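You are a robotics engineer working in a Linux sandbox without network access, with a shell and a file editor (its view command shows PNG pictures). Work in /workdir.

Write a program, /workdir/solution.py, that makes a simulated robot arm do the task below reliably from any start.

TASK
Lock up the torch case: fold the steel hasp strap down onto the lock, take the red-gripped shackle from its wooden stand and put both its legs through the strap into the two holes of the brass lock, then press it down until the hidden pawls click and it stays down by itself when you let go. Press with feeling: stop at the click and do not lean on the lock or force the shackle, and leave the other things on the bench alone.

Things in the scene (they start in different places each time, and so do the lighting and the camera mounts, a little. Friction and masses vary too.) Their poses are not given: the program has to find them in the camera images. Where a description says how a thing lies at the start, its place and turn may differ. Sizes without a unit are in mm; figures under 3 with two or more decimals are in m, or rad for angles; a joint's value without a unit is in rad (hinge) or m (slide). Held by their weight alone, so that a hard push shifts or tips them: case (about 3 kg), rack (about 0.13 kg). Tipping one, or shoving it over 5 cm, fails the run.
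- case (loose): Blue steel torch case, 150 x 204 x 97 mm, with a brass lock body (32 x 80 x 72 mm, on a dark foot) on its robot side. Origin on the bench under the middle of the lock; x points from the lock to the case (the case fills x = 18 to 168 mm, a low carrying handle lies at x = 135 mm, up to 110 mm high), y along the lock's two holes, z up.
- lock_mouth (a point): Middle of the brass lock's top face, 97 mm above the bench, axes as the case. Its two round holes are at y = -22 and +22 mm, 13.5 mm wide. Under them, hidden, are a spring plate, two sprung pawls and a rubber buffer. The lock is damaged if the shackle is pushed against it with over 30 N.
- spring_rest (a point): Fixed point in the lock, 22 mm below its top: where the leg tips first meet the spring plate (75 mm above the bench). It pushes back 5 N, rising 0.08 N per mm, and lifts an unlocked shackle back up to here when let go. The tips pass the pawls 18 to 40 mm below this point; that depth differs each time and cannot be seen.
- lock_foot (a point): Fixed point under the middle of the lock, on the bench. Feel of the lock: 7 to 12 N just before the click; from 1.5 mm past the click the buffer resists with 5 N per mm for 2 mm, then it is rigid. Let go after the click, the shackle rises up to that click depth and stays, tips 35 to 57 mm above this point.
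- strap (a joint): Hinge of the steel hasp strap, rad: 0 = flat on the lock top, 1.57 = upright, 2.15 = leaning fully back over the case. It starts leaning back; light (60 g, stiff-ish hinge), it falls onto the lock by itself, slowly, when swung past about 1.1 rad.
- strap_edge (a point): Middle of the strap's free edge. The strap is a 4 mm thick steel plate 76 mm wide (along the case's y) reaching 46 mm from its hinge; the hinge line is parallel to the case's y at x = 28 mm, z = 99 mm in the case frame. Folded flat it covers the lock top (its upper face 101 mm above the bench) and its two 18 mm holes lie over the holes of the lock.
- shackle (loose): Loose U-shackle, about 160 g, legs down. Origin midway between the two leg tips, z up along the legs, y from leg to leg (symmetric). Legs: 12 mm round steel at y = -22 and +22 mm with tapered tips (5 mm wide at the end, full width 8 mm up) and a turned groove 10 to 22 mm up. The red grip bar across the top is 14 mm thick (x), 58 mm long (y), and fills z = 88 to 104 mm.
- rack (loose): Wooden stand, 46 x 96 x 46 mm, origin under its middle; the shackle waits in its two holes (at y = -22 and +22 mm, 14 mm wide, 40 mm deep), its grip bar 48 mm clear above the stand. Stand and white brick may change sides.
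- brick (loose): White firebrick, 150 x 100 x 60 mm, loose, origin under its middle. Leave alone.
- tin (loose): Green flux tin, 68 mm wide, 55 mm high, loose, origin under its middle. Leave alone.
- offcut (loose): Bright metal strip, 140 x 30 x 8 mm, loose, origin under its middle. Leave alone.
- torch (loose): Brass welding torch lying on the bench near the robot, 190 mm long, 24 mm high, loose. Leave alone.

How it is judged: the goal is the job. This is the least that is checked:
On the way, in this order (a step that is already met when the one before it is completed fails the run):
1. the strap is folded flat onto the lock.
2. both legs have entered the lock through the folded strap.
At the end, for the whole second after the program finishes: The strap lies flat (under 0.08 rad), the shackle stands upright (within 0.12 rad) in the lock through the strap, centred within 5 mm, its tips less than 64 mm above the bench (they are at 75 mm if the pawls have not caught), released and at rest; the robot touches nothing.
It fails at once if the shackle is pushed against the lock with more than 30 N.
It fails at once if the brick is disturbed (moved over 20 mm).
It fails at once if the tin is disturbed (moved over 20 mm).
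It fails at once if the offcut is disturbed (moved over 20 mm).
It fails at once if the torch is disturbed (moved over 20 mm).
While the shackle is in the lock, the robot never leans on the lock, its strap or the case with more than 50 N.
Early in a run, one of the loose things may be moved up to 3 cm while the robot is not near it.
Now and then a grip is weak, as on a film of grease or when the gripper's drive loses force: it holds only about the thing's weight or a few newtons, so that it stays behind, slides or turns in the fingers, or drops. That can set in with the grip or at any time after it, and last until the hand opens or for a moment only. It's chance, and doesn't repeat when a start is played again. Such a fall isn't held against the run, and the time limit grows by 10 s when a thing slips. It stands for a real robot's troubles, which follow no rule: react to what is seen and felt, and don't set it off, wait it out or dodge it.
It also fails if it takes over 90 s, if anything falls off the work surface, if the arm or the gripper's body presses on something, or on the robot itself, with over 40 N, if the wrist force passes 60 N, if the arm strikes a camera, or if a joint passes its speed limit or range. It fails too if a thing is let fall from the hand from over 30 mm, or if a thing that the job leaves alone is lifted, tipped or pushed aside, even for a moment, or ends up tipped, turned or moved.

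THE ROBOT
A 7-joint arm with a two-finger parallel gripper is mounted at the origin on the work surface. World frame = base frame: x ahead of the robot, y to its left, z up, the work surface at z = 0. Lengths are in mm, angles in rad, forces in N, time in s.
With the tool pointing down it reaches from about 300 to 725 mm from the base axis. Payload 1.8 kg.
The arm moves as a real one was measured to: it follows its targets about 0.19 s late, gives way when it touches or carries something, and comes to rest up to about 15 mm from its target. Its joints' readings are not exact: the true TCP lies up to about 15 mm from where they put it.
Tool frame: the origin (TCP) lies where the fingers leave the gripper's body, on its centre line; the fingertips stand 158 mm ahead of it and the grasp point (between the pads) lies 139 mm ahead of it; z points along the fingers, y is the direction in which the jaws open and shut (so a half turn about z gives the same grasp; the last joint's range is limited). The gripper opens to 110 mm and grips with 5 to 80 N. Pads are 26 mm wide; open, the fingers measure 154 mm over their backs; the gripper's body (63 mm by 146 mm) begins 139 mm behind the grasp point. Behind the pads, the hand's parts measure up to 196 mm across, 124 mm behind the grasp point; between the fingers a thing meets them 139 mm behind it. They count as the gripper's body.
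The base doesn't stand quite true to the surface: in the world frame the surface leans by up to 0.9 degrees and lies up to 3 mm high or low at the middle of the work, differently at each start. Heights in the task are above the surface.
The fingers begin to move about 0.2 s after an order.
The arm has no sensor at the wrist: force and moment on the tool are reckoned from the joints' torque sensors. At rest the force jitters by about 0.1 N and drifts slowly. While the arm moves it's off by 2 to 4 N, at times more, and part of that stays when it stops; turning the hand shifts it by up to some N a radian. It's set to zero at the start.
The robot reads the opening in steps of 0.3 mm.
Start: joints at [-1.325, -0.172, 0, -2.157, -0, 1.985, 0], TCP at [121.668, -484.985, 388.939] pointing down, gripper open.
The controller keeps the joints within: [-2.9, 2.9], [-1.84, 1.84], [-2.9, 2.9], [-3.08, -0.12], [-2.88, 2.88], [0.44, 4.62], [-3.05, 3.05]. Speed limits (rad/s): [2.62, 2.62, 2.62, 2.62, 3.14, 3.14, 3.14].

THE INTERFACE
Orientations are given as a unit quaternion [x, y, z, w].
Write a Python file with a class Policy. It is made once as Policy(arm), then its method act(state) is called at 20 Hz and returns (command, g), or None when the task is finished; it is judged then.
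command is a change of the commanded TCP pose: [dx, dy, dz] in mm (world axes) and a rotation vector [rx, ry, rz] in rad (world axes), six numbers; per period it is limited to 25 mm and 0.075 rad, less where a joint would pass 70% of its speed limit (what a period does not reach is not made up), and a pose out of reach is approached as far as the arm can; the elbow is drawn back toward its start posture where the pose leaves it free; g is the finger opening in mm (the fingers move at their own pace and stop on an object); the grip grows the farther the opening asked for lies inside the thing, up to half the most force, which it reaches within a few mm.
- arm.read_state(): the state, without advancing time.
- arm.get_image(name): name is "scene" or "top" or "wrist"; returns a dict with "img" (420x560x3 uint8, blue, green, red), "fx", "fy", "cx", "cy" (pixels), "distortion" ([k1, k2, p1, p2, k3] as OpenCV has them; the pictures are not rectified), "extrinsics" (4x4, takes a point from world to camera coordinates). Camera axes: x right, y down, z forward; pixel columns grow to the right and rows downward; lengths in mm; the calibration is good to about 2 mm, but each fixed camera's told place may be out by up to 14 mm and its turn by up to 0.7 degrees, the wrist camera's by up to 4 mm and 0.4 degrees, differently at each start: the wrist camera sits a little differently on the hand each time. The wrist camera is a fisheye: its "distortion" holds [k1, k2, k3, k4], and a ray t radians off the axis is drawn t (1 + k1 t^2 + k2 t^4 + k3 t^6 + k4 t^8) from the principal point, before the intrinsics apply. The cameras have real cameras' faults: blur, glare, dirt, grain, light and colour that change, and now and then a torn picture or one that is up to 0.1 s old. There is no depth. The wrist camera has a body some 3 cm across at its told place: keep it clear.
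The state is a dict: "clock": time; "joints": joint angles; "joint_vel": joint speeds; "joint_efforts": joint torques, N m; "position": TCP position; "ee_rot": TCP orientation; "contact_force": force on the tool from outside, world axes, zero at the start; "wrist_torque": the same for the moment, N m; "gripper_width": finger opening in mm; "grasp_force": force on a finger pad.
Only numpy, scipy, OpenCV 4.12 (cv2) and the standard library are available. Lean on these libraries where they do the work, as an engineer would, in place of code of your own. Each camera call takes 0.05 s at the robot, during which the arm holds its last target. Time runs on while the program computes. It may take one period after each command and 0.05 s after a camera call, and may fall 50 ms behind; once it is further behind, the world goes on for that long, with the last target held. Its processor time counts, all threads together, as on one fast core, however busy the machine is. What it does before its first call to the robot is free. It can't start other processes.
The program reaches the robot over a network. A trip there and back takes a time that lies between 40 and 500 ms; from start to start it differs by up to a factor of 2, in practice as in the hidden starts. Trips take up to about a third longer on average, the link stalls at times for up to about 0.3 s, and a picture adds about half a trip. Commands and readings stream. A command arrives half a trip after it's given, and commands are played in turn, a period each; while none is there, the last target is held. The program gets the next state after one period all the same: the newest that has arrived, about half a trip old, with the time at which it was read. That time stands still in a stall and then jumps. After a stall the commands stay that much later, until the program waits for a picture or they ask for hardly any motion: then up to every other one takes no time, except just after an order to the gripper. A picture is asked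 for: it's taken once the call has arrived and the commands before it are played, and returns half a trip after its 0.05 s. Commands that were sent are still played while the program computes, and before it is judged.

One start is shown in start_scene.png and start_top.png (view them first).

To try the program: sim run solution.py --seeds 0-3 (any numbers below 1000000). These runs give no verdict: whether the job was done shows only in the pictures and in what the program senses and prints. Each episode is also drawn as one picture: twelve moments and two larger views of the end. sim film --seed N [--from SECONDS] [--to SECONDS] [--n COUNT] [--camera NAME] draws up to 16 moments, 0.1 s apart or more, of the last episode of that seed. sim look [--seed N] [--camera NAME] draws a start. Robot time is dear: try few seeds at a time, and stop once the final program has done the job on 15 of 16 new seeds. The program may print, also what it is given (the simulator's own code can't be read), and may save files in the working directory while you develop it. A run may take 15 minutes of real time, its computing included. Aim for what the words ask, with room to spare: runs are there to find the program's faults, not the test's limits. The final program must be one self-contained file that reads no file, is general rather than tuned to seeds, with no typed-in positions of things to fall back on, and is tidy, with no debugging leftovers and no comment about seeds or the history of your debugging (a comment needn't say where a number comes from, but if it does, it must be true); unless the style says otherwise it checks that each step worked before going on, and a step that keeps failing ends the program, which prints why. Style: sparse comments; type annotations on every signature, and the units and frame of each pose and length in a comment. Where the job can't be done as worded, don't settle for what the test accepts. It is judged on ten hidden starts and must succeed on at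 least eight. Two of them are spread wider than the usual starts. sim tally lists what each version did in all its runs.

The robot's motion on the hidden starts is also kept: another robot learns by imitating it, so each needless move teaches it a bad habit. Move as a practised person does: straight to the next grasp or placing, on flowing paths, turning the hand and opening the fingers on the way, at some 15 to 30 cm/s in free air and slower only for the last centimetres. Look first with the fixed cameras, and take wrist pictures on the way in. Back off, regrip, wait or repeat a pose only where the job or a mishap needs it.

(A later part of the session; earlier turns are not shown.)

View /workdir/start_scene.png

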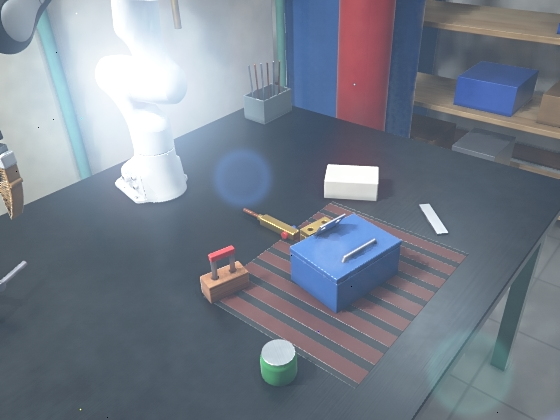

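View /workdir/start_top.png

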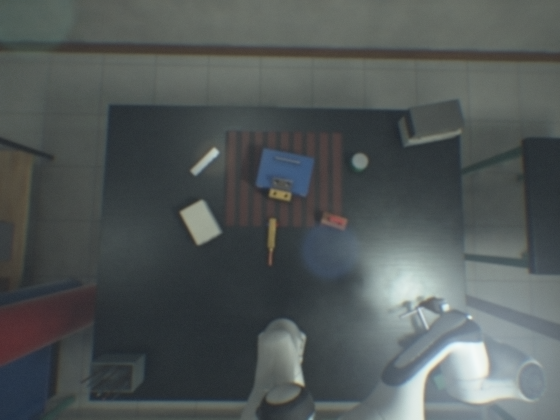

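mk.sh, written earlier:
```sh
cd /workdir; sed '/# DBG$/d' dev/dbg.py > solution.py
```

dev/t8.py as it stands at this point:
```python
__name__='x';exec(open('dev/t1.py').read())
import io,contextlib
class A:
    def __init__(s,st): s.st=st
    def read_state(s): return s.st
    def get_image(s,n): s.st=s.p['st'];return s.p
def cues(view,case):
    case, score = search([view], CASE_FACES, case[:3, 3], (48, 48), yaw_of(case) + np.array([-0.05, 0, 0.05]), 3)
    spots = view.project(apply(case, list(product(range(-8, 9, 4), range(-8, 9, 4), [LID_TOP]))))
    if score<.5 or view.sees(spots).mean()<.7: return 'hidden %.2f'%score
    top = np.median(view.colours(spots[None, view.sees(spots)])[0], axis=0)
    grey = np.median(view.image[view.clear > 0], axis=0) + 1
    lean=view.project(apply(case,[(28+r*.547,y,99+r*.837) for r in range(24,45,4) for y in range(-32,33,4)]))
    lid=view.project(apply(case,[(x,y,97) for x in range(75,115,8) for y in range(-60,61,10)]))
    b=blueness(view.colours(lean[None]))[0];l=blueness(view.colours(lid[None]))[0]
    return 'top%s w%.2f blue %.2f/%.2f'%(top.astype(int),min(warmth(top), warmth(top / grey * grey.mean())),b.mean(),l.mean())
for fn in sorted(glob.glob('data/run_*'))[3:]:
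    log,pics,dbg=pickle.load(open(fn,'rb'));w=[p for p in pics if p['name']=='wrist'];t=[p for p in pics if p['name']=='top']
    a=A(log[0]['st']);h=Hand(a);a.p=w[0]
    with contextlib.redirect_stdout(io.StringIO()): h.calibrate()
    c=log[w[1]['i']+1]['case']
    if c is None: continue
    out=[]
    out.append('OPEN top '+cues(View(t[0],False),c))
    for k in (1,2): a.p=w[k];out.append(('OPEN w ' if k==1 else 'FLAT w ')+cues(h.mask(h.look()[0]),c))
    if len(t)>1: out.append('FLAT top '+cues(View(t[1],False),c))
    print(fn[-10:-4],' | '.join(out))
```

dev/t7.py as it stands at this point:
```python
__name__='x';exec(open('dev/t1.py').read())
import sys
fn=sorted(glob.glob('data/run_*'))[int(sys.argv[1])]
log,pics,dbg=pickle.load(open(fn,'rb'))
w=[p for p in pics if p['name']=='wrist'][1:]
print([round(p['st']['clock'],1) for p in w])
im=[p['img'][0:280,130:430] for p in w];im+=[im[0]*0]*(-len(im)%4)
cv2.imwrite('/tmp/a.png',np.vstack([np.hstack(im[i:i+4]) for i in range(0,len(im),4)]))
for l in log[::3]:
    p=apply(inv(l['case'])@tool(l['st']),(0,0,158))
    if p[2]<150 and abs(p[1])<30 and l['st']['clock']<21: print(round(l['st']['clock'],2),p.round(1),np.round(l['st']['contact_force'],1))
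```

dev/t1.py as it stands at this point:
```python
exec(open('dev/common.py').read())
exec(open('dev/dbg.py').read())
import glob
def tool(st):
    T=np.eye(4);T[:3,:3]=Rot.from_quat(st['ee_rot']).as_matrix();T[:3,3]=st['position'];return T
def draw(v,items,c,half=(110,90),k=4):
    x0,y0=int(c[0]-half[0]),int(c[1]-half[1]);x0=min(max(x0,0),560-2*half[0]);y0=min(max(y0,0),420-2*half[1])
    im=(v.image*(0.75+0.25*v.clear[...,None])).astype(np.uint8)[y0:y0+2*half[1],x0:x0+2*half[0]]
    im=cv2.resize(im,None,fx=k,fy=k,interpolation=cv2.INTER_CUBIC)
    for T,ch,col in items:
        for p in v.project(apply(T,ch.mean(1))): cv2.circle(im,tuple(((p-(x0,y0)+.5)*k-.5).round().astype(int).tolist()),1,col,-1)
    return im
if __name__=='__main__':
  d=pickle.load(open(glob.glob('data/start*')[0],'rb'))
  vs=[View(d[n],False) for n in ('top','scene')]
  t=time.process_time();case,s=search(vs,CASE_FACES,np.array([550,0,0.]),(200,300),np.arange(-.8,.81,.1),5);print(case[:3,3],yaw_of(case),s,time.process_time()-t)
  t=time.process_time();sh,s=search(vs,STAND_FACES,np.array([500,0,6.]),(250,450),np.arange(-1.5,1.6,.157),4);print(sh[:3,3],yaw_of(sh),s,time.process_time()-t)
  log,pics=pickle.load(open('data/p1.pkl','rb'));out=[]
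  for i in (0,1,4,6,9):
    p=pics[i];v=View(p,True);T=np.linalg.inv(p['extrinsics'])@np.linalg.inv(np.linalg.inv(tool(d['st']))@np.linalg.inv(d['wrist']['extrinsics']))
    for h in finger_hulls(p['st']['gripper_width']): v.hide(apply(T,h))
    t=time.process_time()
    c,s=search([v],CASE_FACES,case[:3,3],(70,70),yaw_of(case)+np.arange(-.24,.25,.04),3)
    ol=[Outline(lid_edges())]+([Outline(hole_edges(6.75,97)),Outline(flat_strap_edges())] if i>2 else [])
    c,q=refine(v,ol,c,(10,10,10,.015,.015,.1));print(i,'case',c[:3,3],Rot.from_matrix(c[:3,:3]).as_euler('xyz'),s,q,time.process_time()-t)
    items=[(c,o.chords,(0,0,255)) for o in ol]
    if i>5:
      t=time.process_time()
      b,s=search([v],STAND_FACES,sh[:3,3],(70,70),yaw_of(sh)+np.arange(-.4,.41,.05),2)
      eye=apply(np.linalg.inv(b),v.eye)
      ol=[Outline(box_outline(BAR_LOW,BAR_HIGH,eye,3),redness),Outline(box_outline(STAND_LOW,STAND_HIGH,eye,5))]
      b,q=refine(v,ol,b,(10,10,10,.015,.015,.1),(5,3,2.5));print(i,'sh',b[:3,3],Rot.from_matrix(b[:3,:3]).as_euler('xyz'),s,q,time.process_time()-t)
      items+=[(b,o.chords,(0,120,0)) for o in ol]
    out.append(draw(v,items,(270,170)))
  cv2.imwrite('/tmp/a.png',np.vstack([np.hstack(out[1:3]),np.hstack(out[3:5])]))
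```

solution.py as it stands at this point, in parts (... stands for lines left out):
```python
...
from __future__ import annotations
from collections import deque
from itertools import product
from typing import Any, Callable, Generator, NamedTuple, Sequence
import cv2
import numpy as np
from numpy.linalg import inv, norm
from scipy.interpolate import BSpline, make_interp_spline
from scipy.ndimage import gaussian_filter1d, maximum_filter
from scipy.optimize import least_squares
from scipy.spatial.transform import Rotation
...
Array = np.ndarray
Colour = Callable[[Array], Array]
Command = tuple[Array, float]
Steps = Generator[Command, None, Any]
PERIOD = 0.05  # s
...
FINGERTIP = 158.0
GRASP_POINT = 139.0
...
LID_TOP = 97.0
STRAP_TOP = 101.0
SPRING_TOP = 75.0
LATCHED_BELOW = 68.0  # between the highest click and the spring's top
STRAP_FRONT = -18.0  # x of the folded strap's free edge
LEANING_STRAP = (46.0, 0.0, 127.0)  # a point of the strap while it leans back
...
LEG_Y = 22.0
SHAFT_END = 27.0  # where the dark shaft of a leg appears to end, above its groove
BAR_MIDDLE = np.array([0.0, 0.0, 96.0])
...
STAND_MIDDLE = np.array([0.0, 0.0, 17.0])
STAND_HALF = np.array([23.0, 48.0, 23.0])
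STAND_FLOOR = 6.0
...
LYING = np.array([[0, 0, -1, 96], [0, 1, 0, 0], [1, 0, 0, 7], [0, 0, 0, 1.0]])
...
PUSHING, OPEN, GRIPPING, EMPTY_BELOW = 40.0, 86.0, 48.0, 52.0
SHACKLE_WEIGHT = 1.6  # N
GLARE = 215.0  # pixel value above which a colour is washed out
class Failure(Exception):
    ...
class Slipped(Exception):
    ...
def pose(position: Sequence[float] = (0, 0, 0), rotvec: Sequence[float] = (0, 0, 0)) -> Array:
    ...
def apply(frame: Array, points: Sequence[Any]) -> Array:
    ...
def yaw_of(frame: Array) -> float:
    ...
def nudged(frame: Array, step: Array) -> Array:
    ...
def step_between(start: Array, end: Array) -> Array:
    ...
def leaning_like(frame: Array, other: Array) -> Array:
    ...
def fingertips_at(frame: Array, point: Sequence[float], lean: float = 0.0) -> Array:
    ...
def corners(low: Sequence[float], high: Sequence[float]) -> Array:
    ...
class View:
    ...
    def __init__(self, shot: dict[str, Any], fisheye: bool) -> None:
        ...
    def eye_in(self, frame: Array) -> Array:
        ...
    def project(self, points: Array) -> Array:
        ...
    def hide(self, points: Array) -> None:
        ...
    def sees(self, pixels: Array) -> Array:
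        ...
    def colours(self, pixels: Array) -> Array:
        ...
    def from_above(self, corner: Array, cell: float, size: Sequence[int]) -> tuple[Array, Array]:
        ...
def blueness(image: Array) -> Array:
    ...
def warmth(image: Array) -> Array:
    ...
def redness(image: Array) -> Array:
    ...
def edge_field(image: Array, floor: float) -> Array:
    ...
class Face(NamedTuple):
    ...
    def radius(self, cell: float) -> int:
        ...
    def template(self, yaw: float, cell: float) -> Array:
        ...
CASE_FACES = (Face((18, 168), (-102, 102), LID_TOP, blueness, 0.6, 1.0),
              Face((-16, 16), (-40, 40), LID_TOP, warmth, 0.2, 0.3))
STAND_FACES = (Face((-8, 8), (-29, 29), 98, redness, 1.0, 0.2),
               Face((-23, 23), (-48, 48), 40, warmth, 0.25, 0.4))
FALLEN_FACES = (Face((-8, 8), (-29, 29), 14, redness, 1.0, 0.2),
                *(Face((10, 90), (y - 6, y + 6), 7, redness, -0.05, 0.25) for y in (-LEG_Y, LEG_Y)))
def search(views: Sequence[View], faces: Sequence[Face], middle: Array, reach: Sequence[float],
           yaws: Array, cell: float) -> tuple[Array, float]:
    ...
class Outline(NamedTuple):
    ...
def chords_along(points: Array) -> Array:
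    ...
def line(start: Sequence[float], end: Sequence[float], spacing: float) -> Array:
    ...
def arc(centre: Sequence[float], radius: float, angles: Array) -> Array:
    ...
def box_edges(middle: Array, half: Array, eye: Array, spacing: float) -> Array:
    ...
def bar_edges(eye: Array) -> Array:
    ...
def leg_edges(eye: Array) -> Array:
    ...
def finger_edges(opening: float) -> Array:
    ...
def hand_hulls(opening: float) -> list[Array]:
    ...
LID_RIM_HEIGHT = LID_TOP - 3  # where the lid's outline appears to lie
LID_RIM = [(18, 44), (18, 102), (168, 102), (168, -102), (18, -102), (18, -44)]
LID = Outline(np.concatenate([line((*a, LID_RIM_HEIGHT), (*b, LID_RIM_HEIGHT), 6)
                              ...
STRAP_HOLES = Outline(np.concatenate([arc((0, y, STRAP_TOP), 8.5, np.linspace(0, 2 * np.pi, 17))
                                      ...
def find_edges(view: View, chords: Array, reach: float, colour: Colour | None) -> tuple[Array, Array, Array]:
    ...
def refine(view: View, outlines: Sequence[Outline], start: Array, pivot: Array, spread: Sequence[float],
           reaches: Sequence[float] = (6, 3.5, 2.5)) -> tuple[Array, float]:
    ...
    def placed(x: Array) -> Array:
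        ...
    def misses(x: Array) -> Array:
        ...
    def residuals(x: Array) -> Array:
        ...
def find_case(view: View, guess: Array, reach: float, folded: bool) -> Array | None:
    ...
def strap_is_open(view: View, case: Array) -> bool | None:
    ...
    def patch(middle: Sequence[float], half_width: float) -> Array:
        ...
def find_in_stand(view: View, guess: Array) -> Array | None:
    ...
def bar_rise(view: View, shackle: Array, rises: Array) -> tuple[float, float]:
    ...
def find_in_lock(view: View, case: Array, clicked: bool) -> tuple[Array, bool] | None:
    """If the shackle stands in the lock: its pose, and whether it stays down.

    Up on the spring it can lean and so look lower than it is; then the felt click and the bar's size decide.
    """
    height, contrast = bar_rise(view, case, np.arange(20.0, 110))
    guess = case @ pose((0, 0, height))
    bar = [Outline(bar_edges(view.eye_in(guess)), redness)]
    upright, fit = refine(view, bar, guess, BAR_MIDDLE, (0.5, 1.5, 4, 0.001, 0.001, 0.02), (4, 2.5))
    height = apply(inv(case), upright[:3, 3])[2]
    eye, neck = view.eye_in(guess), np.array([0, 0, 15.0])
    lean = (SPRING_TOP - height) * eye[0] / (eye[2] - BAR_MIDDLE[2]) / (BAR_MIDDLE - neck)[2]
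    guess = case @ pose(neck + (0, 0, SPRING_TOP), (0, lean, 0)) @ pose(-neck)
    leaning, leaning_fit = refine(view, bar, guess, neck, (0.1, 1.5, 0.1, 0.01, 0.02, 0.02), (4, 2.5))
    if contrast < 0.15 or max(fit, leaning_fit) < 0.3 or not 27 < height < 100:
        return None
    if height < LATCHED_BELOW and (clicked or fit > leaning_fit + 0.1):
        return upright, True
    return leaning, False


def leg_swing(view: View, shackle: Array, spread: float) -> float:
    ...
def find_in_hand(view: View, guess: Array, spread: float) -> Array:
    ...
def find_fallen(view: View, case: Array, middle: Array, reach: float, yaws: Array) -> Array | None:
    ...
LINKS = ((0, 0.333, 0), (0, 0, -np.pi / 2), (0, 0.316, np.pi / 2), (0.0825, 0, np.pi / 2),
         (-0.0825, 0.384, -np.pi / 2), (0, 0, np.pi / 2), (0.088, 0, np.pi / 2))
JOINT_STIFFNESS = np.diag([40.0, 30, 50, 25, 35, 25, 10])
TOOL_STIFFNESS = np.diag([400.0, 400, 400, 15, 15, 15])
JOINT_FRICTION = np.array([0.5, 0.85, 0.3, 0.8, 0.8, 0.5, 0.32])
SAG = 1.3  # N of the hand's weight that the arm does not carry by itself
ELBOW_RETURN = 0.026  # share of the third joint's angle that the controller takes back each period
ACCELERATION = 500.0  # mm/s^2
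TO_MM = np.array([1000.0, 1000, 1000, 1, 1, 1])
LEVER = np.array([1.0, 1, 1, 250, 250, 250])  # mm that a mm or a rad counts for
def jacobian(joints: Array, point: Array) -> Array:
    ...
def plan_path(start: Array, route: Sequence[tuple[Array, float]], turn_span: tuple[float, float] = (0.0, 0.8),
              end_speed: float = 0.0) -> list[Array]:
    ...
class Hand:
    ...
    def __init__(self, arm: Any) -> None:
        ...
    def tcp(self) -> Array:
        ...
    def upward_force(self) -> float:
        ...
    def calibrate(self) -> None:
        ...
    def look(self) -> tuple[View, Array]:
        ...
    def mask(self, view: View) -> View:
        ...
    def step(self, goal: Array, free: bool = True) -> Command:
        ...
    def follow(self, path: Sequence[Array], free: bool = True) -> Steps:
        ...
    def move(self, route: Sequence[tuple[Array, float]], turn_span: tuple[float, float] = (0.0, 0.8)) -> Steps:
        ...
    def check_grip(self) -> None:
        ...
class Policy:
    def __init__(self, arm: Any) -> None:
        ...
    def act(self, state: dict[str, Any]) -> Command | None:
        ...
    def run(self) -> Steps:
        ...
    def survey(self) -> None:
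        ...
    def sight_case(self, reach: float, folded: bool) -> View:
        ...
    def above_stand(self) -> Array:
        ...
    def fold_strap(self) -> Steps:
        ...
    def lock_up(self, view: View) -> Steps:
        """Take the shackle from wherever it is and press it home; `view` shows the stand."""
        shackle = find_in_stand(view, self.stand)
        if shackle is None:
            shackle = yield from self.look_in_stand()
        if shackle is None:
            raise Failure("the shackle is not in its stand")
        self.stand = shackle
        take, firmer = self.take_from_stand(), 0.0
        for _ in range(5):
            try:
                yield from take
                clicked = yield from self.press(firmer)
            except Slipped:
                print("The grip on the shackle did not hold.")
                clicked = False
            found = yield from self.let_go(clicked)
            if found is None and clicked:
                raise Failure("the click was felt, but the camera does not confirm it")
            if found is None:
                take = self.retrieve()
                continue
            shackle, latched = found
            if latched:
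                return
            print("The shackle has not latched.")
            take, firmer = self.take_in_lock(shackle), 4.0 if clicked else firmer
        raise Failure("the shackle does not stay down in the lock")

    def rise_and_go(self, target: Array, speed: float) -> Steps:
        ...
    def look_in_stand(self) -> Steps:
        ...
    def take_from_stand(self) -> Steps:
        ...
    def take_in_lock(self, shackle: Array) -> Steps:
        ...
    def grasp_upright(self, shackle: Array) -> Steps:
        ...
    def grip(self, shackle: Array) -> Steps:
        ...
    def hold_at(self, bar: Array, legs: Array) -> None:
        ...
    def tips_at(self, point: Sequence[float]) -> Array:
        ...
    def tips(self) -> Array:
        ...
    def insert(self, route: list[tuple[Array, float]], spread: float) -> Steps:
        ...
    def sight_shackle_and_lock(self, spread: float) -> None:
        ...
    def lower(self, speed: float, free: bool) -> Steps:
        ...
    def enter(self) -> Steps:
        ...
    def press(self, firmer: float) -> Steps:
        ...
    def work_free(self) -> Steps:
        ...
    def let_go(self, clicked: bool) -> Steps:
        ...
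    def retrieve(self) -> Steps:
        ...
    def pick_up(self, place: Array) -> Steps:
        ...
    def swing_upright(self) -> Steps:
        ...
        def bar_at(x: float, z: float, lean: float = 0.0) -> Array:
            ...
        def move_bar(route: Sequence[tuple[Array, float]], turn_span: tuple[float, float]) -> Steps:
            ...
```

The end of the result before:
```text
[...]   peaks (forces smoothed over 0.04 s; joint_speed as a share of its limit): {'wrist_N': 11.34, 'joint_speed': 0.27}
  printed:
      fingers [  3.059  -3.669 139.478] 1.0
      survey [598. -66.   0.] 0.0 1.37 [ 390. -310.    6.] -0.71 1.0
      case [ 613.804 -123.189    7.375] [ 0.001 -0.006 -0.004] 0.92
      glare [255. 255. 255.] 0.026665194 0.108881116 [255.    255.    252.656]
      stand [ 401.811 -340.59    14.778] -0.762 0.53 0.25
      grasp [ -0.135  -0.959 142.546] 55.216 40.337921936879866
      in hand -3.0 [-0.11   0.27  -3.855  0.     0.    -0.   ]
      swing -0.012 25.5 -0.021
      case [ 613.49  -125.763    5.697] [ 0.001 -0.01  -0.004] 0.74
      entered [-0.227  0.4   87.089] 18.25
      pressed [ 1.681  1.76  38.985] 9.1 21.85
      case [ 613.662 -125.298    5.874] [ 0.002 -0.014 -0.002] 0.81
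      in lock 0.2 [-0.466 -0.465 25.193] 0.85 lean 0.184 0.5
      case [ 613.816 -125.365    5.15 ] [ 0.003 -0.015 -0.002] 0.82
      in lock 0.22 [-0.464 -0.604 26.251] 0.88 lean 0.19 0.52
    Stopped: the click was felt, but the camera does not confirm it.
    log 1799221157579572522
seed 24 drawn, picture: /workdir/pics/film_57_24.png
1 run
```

```bash
cd /workdir && cat > dev/t11.py <<'E'
exec(open('dev/t8.py').read().split('def cues')[0])
fn=sorted(glob.glob('data/run_*'))[-1]
log,pics,dbg=pickle.load(open(fn,'rb'));w=[p for p in pics if p['name']=='wrist']
a=A(log[0]['st']);h=Hand(a);a.p=w[0];h.calibrate()
c=log[-1]['case'];out=[]
for k in (2,3,5):
    a.p=w[k];v,tcp=h.look()
    T=[None,None,log[w[3]['i']-60]['goal'],tcp@log[-1]['held'],None,c@pose((0,0,26))][k]
    cen=(280,180) if k==2 else v.project(apply(T,[(0,0,70)]))[0]
    it=[] if k==2 else [(T,bar_edges(v.eye_in(T)),(0,255,0))]
    if k==5: it.append((c@pose((0,0,41)),bar_edges(v.eye_in(T)),(255,0,0)))
    im=draw(v,it,cen,(50,40),8);r=View(w[k],True);r.image=np.dstack([redness(r.image)*255]*3)
    out.append(np.vstack([im,draw(r,[],cen,(50,40),8)]))
cv2.imwrite('/tmp/a.png',cv2.resize(np.hstack(out),None,fx=.6,fy=.6))
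z=np.array([(inv(l['case'])@tool(l['st'])@l['held'])[2,3] for l in log]);F=np.array([l['st']['contact_force'][2] for l in log])
i=np.argmax([l['st']['clock']>18.2 for l in log]);print(np.c_[z,F][i:i+90:3].round(1).tolist())
E
python3 dev/t11.py
```

View /tmp/a.png

```text
  fingers [  3.059  -3.669 139.478] 1.0
[[87.1, -0.9], [83.9, -1.5], [80.8, -1.0], [78.8, 4.0], [75.9, 4.8], [70.0, 4.7], [65.8, 5.7], [63.9, 5.8], [62.8, 6.2], [61.6, 6.3], [59.8, 6.6], [58.2, 6.3], [56.2, 6.6], [54.8, 6.9], [52.9, 7.2], [51.3, 7.6], [50.5, 7.9], [49.7, 8.0], [48.5, 8.4], [46.7, 8.4], [46.5, 8.3], [42.3, 6.9], [39.9, 6.6], [39.2, 7.6], [39.0, 8.4], [38.6, 9.6], [38.4, 10.8], [38.1, 11.6], [39.5, 5.9], [41.7, -0.8]]
```

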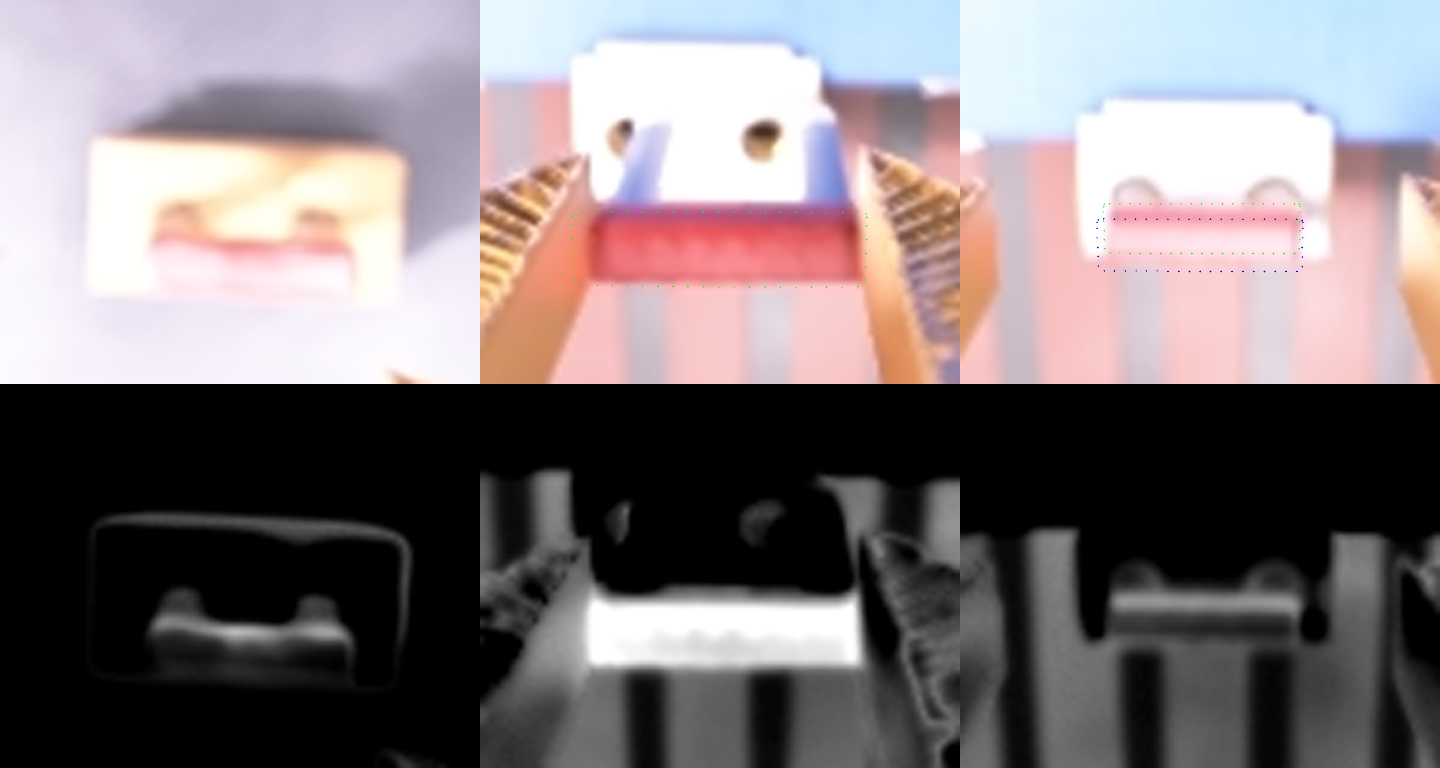

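```bash
cd /workdir && python3 - <<'E'
s=open('dev/dbg.py').read()
def rep(a,b):
    global s
    assert s.count(a)==1,a
    s=s.replace(a,b)
rep("bar_rise(view, case, np.arange(20.0, 110))","bar_rise(view, case, np.arange(12.0, 110))")
rep("not 27 < height < 100:","not 15 < height < 100:  # Glare makes the bar look lower.")
rep('''                print('  pressed', self.tips(), round(force, 1), self.hand.state['clock'])  # DBG
''','''                print(f"The press ends at {force:.0f} N, with the tips {height:.0f} mm above the bench.")
''')
rep('''            if latched:
                return
''','''            if latched:
                print(f"Let go, the tips show {(inv(self.case) @ shackle)[2, 3]:.0f} mm above the bench.")
                return
''')
open('dev/dbg.py','w').write(s)
E
sh dev/mk.sh; awk 'length>120{print FILENAME": "FNR": "length}' solution.py
cat > dev/t12.py <<'E'
exec(open('dev/t8.py').read().split('def cues')[0])
for fn in sorted(glob.glob('data/run_*'))[3:]:
    log,pics,dbg=pickle.load(open(fn,'rb'));w=[p for p in pics if p['name']=='wrist']
    a=A(log[0]['st']);h=Hand(a);a.p=w[0]
    with contextlib.redirect_stdout(io.StringIO()): h.calibrate()
    a.p=w[-1];print(fn[-10:-4],end=' ');find_in_lock(h.mask(h.look()[0]),log[-1]['case'],True)
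E
python3 dev/t12.py; sed -n 335,470p solution.py
```

```text
215601   in lock 0.78 [ 0.057 -0.711 47.194] 0.87 lean 0.111 0.83
233570   in lock 0.76 [ 0.01  -1.586 43.818] 0.96 lean 0.127 0.83
922432   in lock 0.31 [-0.224  0.255 46.262] 0.87 lean 0.115 0.54
360583   in lock 0.01 [ 0.008 -0.425 79.591] 0.33 lean -0.021 0.35
891409   in lock 0.82 [-0.074  0.105 14.414] 0.92 lean 0.216 0.38
577809   in lock 0.51 [0.643 0.787 2.71 ] 0.77 lean 0.264 0.46
876369   in lock 0.79 [-0.119  0.854 43.469] 0.87 lean 0.126 0.73
913414   in lock 0.72 [-0.042  1.12  48.899] 0.9 lean 0.106 0.81
149929   in lock 0.84 [ 0.141 -0.958 77.431] 0.54 lean -0.011 0.5
287580   in lock 0.63 [-0.124 -0.412 51.471] 0.69 lean 0.096 0.81
411155   in lock 0.74 [ 0.04  -0.001 51.114] 0.85 lean 0.099 0.88
550652   in lock 0.77 [-0.175  1.28  50.718] 0.85 lean 0.1 0.69
428236   in lock 0.95 [ 0.099  0.627 42.936] 0.9 lean 0.129 0.87
836342   in lock 0.63 [-0.044 -0.035 53.424] 0.6 lean 0.089 0.83
286853   in lock 0.71 [-0.136  1.822 44.114] 0.63 lean 0.12 0.71
352804   in lock 0.81 [ 0.216  0.76  77.274] 0.54 lean -0.01 0.5
307179   in lock 0.79 [-0.053 -0.47  53.073] 0.69 lean 0.088 0.6
271357   in lock 0.75 [ 0.01  -0.34  51.813] 0.58 lean 0.095 0.73
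945695   in lock 0.01 [-0.    -0.087 12.036] 0.0 lean -0.106 0.1
211999   in lock 0.87 [ 0.077 -0.95  50.495] 0.96 lean 0.099 0.87
886893   in lock 0.52 [-0.042  1.123 46.453] 0.9 lean 0.114 0.62
694115   in lock 0.78 [ 0.059  0.606 51.121] 0.63 lean 0.098 0.81
572522   in lock 0.25 [ 0.453 -0.387  4.412] 0.71 lean 0.268 0.42

    def residuals(x: Array) -> Array:
        miss = misses(x) * 4 / reach
        return np.r_[0.6 * np.sign(miss) * np.sqrt(np.log1p(miss ** 2) * np.nan_to_num(weights)), x]

    x = np.zeros(6)
    for reach in reaches:
        found = [find_edges(view, apply(placed(x), outline.chords), reach, outline.colour) for outline in outlines]
        edges, normals, weights = map(np.concatenate, zip(*found))
        x = least_squares(residuals, x, max_nfev=8, ftol=1e-3).x
    fitting = (abs(misses(x)) < 1.0) & (weights > 0.3)
    return placed(x), float(fitting.sum() / max(np.isfinite(weights).sum(), len(weights) / 3))


# The things

def find_case(view: View, guess: Array, reach: float, folded: bool) -> Array | None:
    """Pose of the case within `reach` mm of `guess`."""
    yaws = yaw_of(guess) + np.linspace(-0.15, 0.15, 7)
    rough, _ = search([view], CASE_FACES, guess[:3, 3], (reach, reach), yaws, 4)
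    case, fit = refine(view, [LID, STRAP_HOLES] if folded else [LID], leaning_like(rough, guess),
                       np.array([60, 0, LID_TOP]), (10, 10, 10, 0.008, 0.01, 0.1), (7, 4, 2.5))
    return case if fit > 0.5 else None


def strap_is_open(view: View, case: Array) -> bool | None:
    """Whether the strap has left the lock's brass top bare; None if the picture does not tell."""
    case, score = search([view], CASE_FACES, case[:3, 3], (48, 48), yaw_of(case) + np.array([-0.05, 0, 0.05]), 3)

    def patch(middle: Sequence[float], half_width: float) -> Array:
        offsets = list(product(np.linspace(-8, 8, 5), np.linspace(-half_width, half_width, 9), [0]))
        return view.project(apply(case, np.add(middle, offsets)))

    spots = patch((0, 0, LID_TOP), 8)
    if score < 0.5 or view.sees(spots).mean() < 0.7:
        return None
    top = np.median(view.colours(spots[None, view.sees(spots)])[0], axis=0)
    if top.min() > GLARE:  # The colour is lost, but a strap that leans back also hides part of the blue lid.
        behind, lid = (view.colours(patch(middle, 32)[None])[0] for middle in (LEANING_STRAP, (95, 0, LID_TOP)))
        if blueness(behind).mean() > 0.6 * blueness(lid).mean():
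            return False
        return True if np.median(behind) < GLARE else None
    grey = np.median(view.image[view.clear > 0], axis=0) + 1
    return bool(min(warmth(top), warmth(top / grey * grey.mean())) > 0.4)


def find_in_stand(view: View, guess: Array) -> Array | None:
    """Pose of the shackle if it waits in its stand near `guess`."""
    rough, _ = search([view], STAND_FACES, guess[:3, 3], (84, 84), yaw_of(guess) + np.linspace(-0.6, 0.6, 15), 3)
    rough = leaning_like(rough, guess)
    eye = view.eye_in(rough)
    bar = Outline(bar_edges(eye), redness)
    stand = Outline(box_edges(STAND_MIDDLE, STAND_HALF, eye, 5))
    shackle, fit = refine(view, [bar, stand], rough, BAR_MIDDLE, (10, 10, 1.5, 0.002, 0.002, 0.1), (5, 3, 2.5))
    _, contrast = bar_rise(view, shackle, np.arange(-8.0, 9))
    return shackle if fit > 0.3 and contrast > 0.1 else None


def bar_rise(view: View, shackle: Array, rises: Array) -> tuple[float, float]:
    """The shift along the legs (mm) at which the bar shows reddest against its surroundings, and how clearly."""
    spots = np.array(list(product(rises + 101, (-13, -4, 0, 4, 13), range(-20, 21, 4))))[:, [1, 2, 0]]
    red = redness(view.colours(view.project(apply(shackle, spots))[None])).reshape(len(rises), 5, -1).mean(2)
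    contrast = gaussian_filter1d(red @ (-1 / 2, 1 / 3, 1 / 3, 1 / 3, -1 / 2), 2)
    return float(rises[contrast.argmax()]), float(contrast.max())


def find_in_lock(view: View, case: Array, clicked: bool) -> tuple[Array, bool] | None:
    """If the shackle stands in the lock: its pose, and whether it stays down.

    Up on the spring it can lean and so look lower than it is; then the felt click and the bar's size decide.
    """
    height, contrast = bar_rise(view, case, np.arange(12.0, 110))
    guess = case @ pose((0, 0, height))
    bar = [Outline(bar_edges(view.eye_in(guess)), redness)]
    upright, fit = refine(view, bar, guess, BAR_MIDDLE, (0.5, 1.5, 4, 0.001, 0.001, 0.02), (4, 2.5))
    height = apply(inv(case), upright[:3, 3])[2]
    eye, neck = view.eye_in(guess), np.array([0, 0, 15.0])
    lean = (SPRING_TOP - height) * eye[0] / (eye[2] - BAR_MIDDLE[2]) / (BAR_MIDDLE - neck)[2]
    guess = case @ pose(neck + (0, 0, SPRING_TOP), (0, lean, 0)) @ pose(-neck)
    leaning, leaning_fit = refine(view, bar, guess, neck, (0.1, 1.5, 0.1, 0.01, 0.02, 0.02), (4, 2.5))
    if contrast < 0.15 or max(fit, leaning_fit) < 0.3 or not 15 < height < 100:  # Glare makes the bar look lower.
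        return None
    if height < LATCHED_BELOW and (clicked or fit > leaning_fit + 0.1):
        return upright, True
    return leaning, False


def leg_swing(view: View, shackle: Array, spread: float) -> float:
    """How far the legs are turned about the bar (rad), seen from where their dark shafts end at the grooves."""
    swings = np.linspace(-3, 3, 61) * spread
    rim = np.linspace(-0.8, 0.8, 7)
    spots = np.array([(6 * np.cos(a) + out, y + 6 * np.sin(a), SHAFT_END) for out in (-1.8, 1.8)
                      for y in (-LEG_Y, LEG_Y) for a in rim]) - BAR_MIDDLE
    spots = np.array([apply(shackle @ pose(BAR_MIDDLE, (0, swing, 0)), spots) for swing in swings])
    brightness = view.colours(view.project(spots).reshape(len(swings), -1, 2)).mean(2)
    inside, outside = brightness.reshape(len(swings), 2, -1).mean(2).T
    best = (np.clip(outside - inside, 1, None) * np.exp(-0.5 * (swings / spread) ** 2)).argmax()
    return float(swings[best])


def find_in_hand(view: View, guess: Array, spread: float) -> Array:
    """Pose of the gripped shackle, which may have slid from `guess` or turned by about `spread` rad."""
    rise, _ = bar_rise(view, guess, np.arange(-30.0, 12))
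    slid = rise < -10
    start = guess @ pose((0, 0, rise if slid else 0))
    across, along = (5, 12) if slid else (1.5, 3)
    eye = view.eye_in(start)
    bar = bar_edges(eye)
    bar = bar[abs(bar[..., 1]).max(1) < 24]  # The pads take on the red of its ends.
    shackle, _ = refine(view, [Outline(bar, redness), Outline(leg_edges(eye))], start, BAR_MIDDLE,
                        (across, 0.7, along, 0.002, 0.001, 0.01), (4, 3, 2))
    return shackle @ pose(BAR_MIDDLE, (0, leg_swing(view, shackle, spread), 0)) @ pose(-BAR_MIDDLE)


def find_fallen(view: View, case: Array, middle: Array, reach: float, yaws: Array) -> Array | None:
    """Frame (see LYING) of the shackle if it lies on the bench or the case within `reach` mm of `middle`."""
    found = []
    for level in (0, LID_TOP):
        place, score = search([view], FALLEN_FACES, np.r_[middle[:2], case[2, 3] + level], (reach, reach), yaws, 3.5)
        x, y, _ = apply(inv(case), place[:3, 3])
        if (level > 0) == (STRAP_FRONT < x < 168 and abs(y) < (102 if x > 18 else 40)) and score > 0.35:
            found.append((score, place))
    if not found:
        return None
    legs = [line((12, y, 6), (72, y, 6), 5) for y in (-LEG_Y - 6, -LEG_Y + 6, LEG_Y - 6, LEG_Y + 6)]
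    place = max(found, key=lambda entry: entry[0])[1]
    bar = box_edges(np.array([0, 0, 12.0]), np.array([8, 28.5, 2.0]), view.eye_in(place), 3)
    return refine(view, [Outline(bar, redness), Outline(np.concatenate(legs))], place, np.zeros(3),
                  (8, 8, 3, 0.002, 0.002, 0.15), (5, 3, 2.5))[0]


# Motion

# The arm: modified DH rows (a, d in m; alpha), stiffness (N m/rad, N/m) and joint friction (N m).
LINKS = ((0, 0.333, 0), (0, 0, -np.pi / 2), (0, 0.316, np.pi / 2), (0.0825, 0, np.pi / 2),
         (-0.0825, 0.384, -np.pi / 2), (0, 0, np.pi / 2), (0.088, 0, np.pi / 2))
```

```bash
cd /workdir && python3 - <<'E'
s=open('dev/dbg.py').read()
def rep(a,b):
    global s
    assert s.count(a)==1,a
    s=s.replace(a,b)
rep("np.arange(12.0, 110))","np.arange(20.0, 110))")
rep("    if contrast < 0.15 or max(fit, leaning_fit) < 0.3 or not 15 < height < 100:  # Glare makes the bar look lower.",
"    lowest = 15 if clicked else 27  # Glare makes the bar look lower; without a click it may be lying on the strap.\n    if contrast < 0.15 or max(fit, leaning_fit) < 0.3 or not lowest < height < 100:")
open('dev/dbg.py','w').write(s)
E
sh dev/mk.sh; awk 'length>120{print FILENAME": "FNR": "length}' solution.py; python3 dev/t12.py | tail -2; sim run solution.py --seeds 28-31 2>&1 | tail -40
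```

```text
694115   in lock 0.78 [ 0.059  0.606 51.121] 0.63 lean 0.098 0.81
572522   in lock 0.22 [-0.464 -0.604 26.251] 0.88 lean 0.19 0.52
seed 28: ran (24.98 s, 0.48 s of it while the program computed)
  peaks (forces smoothed over 0.04 s; joint_speed as a share of its limit): {'wrist_N': 9.91, 'joint_speed': 0.4}
  printed:
    The press ends at 11 N, with the tips 32 mm above the bench.
    Let go, the tips show 35 mm above the bench.
    The case is locked.
seed 29: ran (26.46 s, 0.41 s of it while the program computed)
  peaks (forces smoothed over 0.04 s; joint_speed as a share of its limit): {'wrist_N': 11.07, 'joint_speed': 0.22}
  printed:
    The press ends at 9 N, with the tips 45 mm above the bench.
    Let go, the tips show 51 mm above the bench.
    The case is locked.
seed 30: ran (24.49 s, 0.42 s of it while the program computed)
  peaks (forces smoothed over 0.04 s; joint_speed as a share of its limit): {'wrist_N': 10.96, 'joint_speed': 0.32}
  printed:
    The press ends at 9 N, with the tips 56 mm above the bench.
    Let go, the tips show 55 mm above the bench.
    The case is locked.
seed 31: ran (24.62 s, 0.49 s of it while the program computed)
  peaks (forces smoothed over 0.04 s; joint_speed as a share of its limit): {'wrist_N': 11.05, 'joint_speed': 0.21}
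  printed:
    The press ends at 12 N, with the tips 38 mm above the bench.
    Let go, the tips show 39 mm above the bench.
    The case is locked.
seed 28 drawn, picture: /workdir/pics/film_61_28.png
seed 29 drawn, picture: /workdir/pics/film_61_29.png
seed 30 drawn, picture: /workdir/pics/film_61_30.png
seed 31 drawn, picture: /workdir/pics/film_61_31.png
4 run
```

```bash
cd /workdir && sim run solution.py --seeds 32-35 2>&1 | tail -50
```

```text
seed 32: ran (25.34 s, 0.47 s of it while the program computed)
  peaks (forces smoothed over 0.04 s; joint_speed as a share of its limit): {'wrist_N': 12.87, 'joint_speed': 0.25}
  printed:
    The press ends at 9 N, with the tips 39 mm above the bench.
    Let go, the tips show 42 mm above the bench.
    The case is locked.
seed 33: ran (24.11 s, 0.47 s of it while the program computed)
  peaks (forces smoothed over 0.04 s; joint_speed as a share of its limit): {'wrist_N': 9.73, 'joint_speed': 0.32}
  printed:
    The press ends at 8 N, with the tips 34 mm above the bench.
    Let go, the tips show 37 mm above the bench.
    The case is locked.
seed 34: ran (23.83 s, 0.39 s of it while the program computed)
  peaks (forces smoothed over 0.04 s; joint_speed as a share of its limit): {'wrist_N': 11.26, 'joint_speed': 0.2}
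  printed:
    The press ends at 9 N, with the tips 41 mm above the bench.
    Let go, the tips show 44 mm above the bench.
    The case is locked.
seed 35: ran (24.98 s, 0.4 s of it while the program computed)
  peaks (forces smoothed over 0.04 s; joint_speed as a share of its limit): {'wrist_N': 11.3, 'joint_speed': 0.21}
  printed:
    The press ends at 10 N, with the tips 38 mm above the bench.
    Let go, the tips show 33 mm above the bench.
    The case is locked.
seed 32 drawn, picture: /workdir/pics/film_65_32.png
seed 33 drawn, picture: /workdir/pics/film_65_33.png
seed 34 drawn, picture: /workdir/pics/film_65_34.png
seed 35 drawn, picture: /workdir/pics/film_65_35.png
4 run
```

```bash
cd /workdir && sim run solution.py --seeds 36-39 2>&1 | tail -50
```

```text
seed 36: ran (22.09 s, 0.47 s of it while the program computed)
  peaks (forces smoothed over 0.04 s; joint_speed as a share of its limit): {'wrist_N': 9.48, 'joint_speed': 0.36}
  printed:
    The press ends at 10 N, with the tips 44 mm above the bench.
    Let go, the tips show 48 mm above the bench.
    The case is locked.
seed 37: ran (23.16 s, 0.42 s of it while the program computed)
  peaks (forces smoothed over 0.04 s; joint_speed as a share of its limit): {'wrist_N': 10.22, 'joint_speed': 0.23}
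  printed:
    The press ends at 11 N, with the tips 42 mm above the bench.
    Let go, the tips show 49 mm above the bench.
    The case is locked.
seed 38: ran (26.42 s, 0.49 s of it while the program computed)
  peaks (forces smoothed over 0.04 s; joint_speed as a share of its limit): {'wrist_N': 13.31, 'joint_speed': 0.29}
  printed:
    The press ends at 12 N, with the tips 39 mm above the bench.
    Let go, the tips show 43 mm above the bench.
    The case is locked.
seed 39: ran (24.54 s, 0.53 s of it while the program computed)
  peaks (forces smoothed over 0.04 s; joint_speed as a share of its limit): {'wrist_N': 9.66, 'joint_speed': 0.2}
  printed:
    The press ends at 11 N, with the tips 40 mm above the bench.
    Let go, the tips show 45 mm above the bench.
    The case is locked.
seed 36 drawn, picture: /workdir/pics/film_69_36.png
seed 37 drawn, picture: /workdir/pics/film_69_37.png
seed 38 drawn, picture: /workdir/pics/film_69_38.png
seed 39 drawn, picture: /workdir/pics/film_69_39.png
4 run
```

```bash
cd /workdir && sim run solution.py --seeds 40-43 2>&1 | tail -50; sim tally | tail -5
```

```text
seed 40: ran (22.55 s, 0.42 s of it while the program computed)
  peaks (forces smoothed over 0.04 s; joint_speed as a share of its limit): {'wrist_N': 10.58, 'joint_speed': 0.24}
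  printed:
    The press ends at 10 N, with the tips 46 mm above the bench.
    Let go, the tips show 45 mm above the bench.
    The case is locked.
seed 41: ran (24.17 s, 0.64 s of it while the program computed)
  peaks (forces smoothed over 0.04 s; joint_speed as a share of its limit): {'wrist_N': 9.87, 'joint_speed': 0.29}
  printed:
    The press ends at 10 N, with the tips 41 mm above the bench.
    Let go, the tips show 44 mm above the bench.
    The case is locked.
seed 42: ran (26.17 s, 0.47 s of it while the program computed)
  peaks (forces smoothed over 0.04 s; joint_speed as a share of its limit): {'wrist_N': 10.22, 'joint_speed': 0.26}
  printed:
    The press ends at 10 N, with the tips 38 mm above the bench.
    Let go, the tips show 45 mm above the bench.
    The case is locked.
seed 43: ran (21.97 s, 0.41 s of it while the program computed)
  peaks (forces smoothed over 0.04 s; joint_speed as a share of its limit): {'wrist_N': 9.32, 'joint_speed': 0.21}
  printed:
    The press ends at 10 N, with the tips 49 mm above the bench.
    Let go, the tips show 53 mm above the bench.
    The case is locked.
seed 40 drawn, picture: /workdir/pics/film_73_40.png
seed 41 drawn, picture: /workdir/pics/film_73_41.png
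seed 42 drawn, picture: /workdir/pics/film_73_42.png
seed 43 drawn, picture: /workdir/pics/film_73_43.png
4 run
version 16, dev/run.py: 1 runs, on seeds 18; peak wrist force 12 N, highest fall 28 mm, largest shift of a thing to be left alone 1 mm
version 17, dev/run.py: 1 runs, on seeds 15; peak wrist force 9 N, highest fall 0 mm, largest shift of a thing to be left alone 2 mm
version 18, solution.py: 8 runs, on seeds 20-27; peak wrist force 11 N, highest fall 0 mm, largest shift of a thing to be left alone 4 mm
version 19, dev/run.py: 1 runs, on seeds 24; peak wrist force 11 N, highest fall 0 mm, largest shift of a thing to be left alone 3 mm
version 20, solution.py as it stands: 16 runs, on seeds 28-43; peak wrist force 13 N, highest fall 0 mm, largest shift of a thing to be left alone 5 mm
```

```bash
cd /workdir && python3 - <<'E'
import cv2,glob,numpy as np
T=[]
for s in range(28,44):
    im=cv2.imread(sorted(glob.glob(f'pics/film_*_{s}.png'))[-1])
    w=cv2.resize(im[835:945,240:350],(180,180),interpolation=cv2.INTER_CUBIC)
    c=cv2.resize(im[505:655,980:1160],(216,180),interpolation=cv2.INTER_CUBIC)
    t=np.hstack([w,c]);cv2.putText(t,str(s),(3,18),0,.6,(0,255,255),2);T.append(t)
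cv2.imwrite('/tmp/a.png',np.vstack([np.hstack(T[i:i+4]) for i in range(0,16,4)]))
E
grep -nE "DBG|seed|open\(|pickle" solution.py | grep -v strap_is_open; python3 - <<'E'
import ast
t=ast.parse(open('/workdir/solution.py').read())
for n in ast.walk(t):
    if isinstance(n,ast.FunctionDef):
        if n.returns is None or any(a.annotation is None and a.arg!='self' for a in n.args.args): print('unannotated',n.name)
names=[n.id for n in ast.walk(t) if isinstance(n,ast.Name) and isinstance(n.ctx,ast.Load)]+[n.attr for n in ast.walk(t) if isinstance(n,ast.Attribute)]
for n in ast.walk(t):
    if isinstance(n,ast.FunctionDef) and n.name not in names and n.name not in('act','__init__'): print('unused',n.name)
    if isinstance(n,ast.Name) and isinstance(n.ctx,ast.Store) and n.id not in names and n.id!='_': print('unused',n.id)
E
wc -l solution.py
```

View /tmp/a.png

```text
975 solution.py
```

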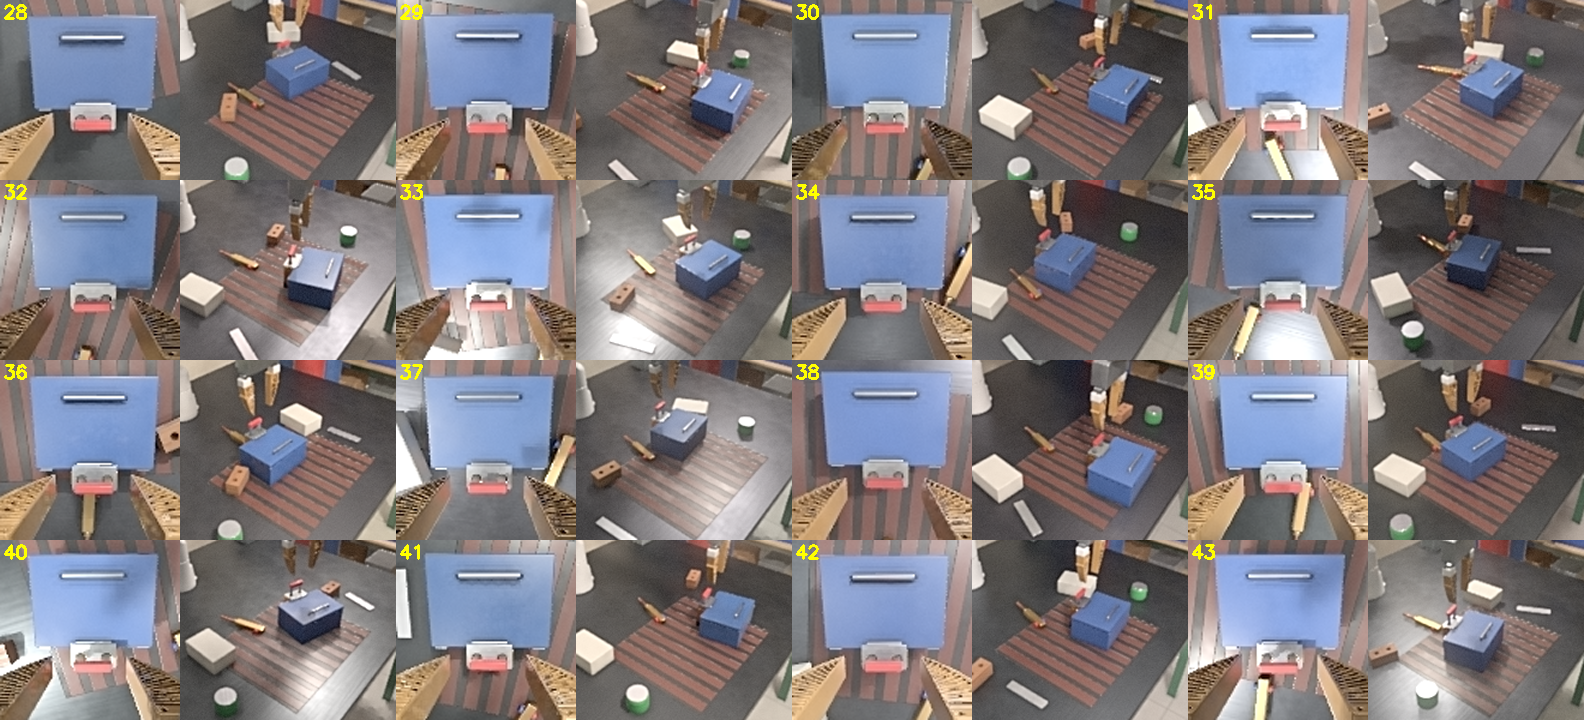

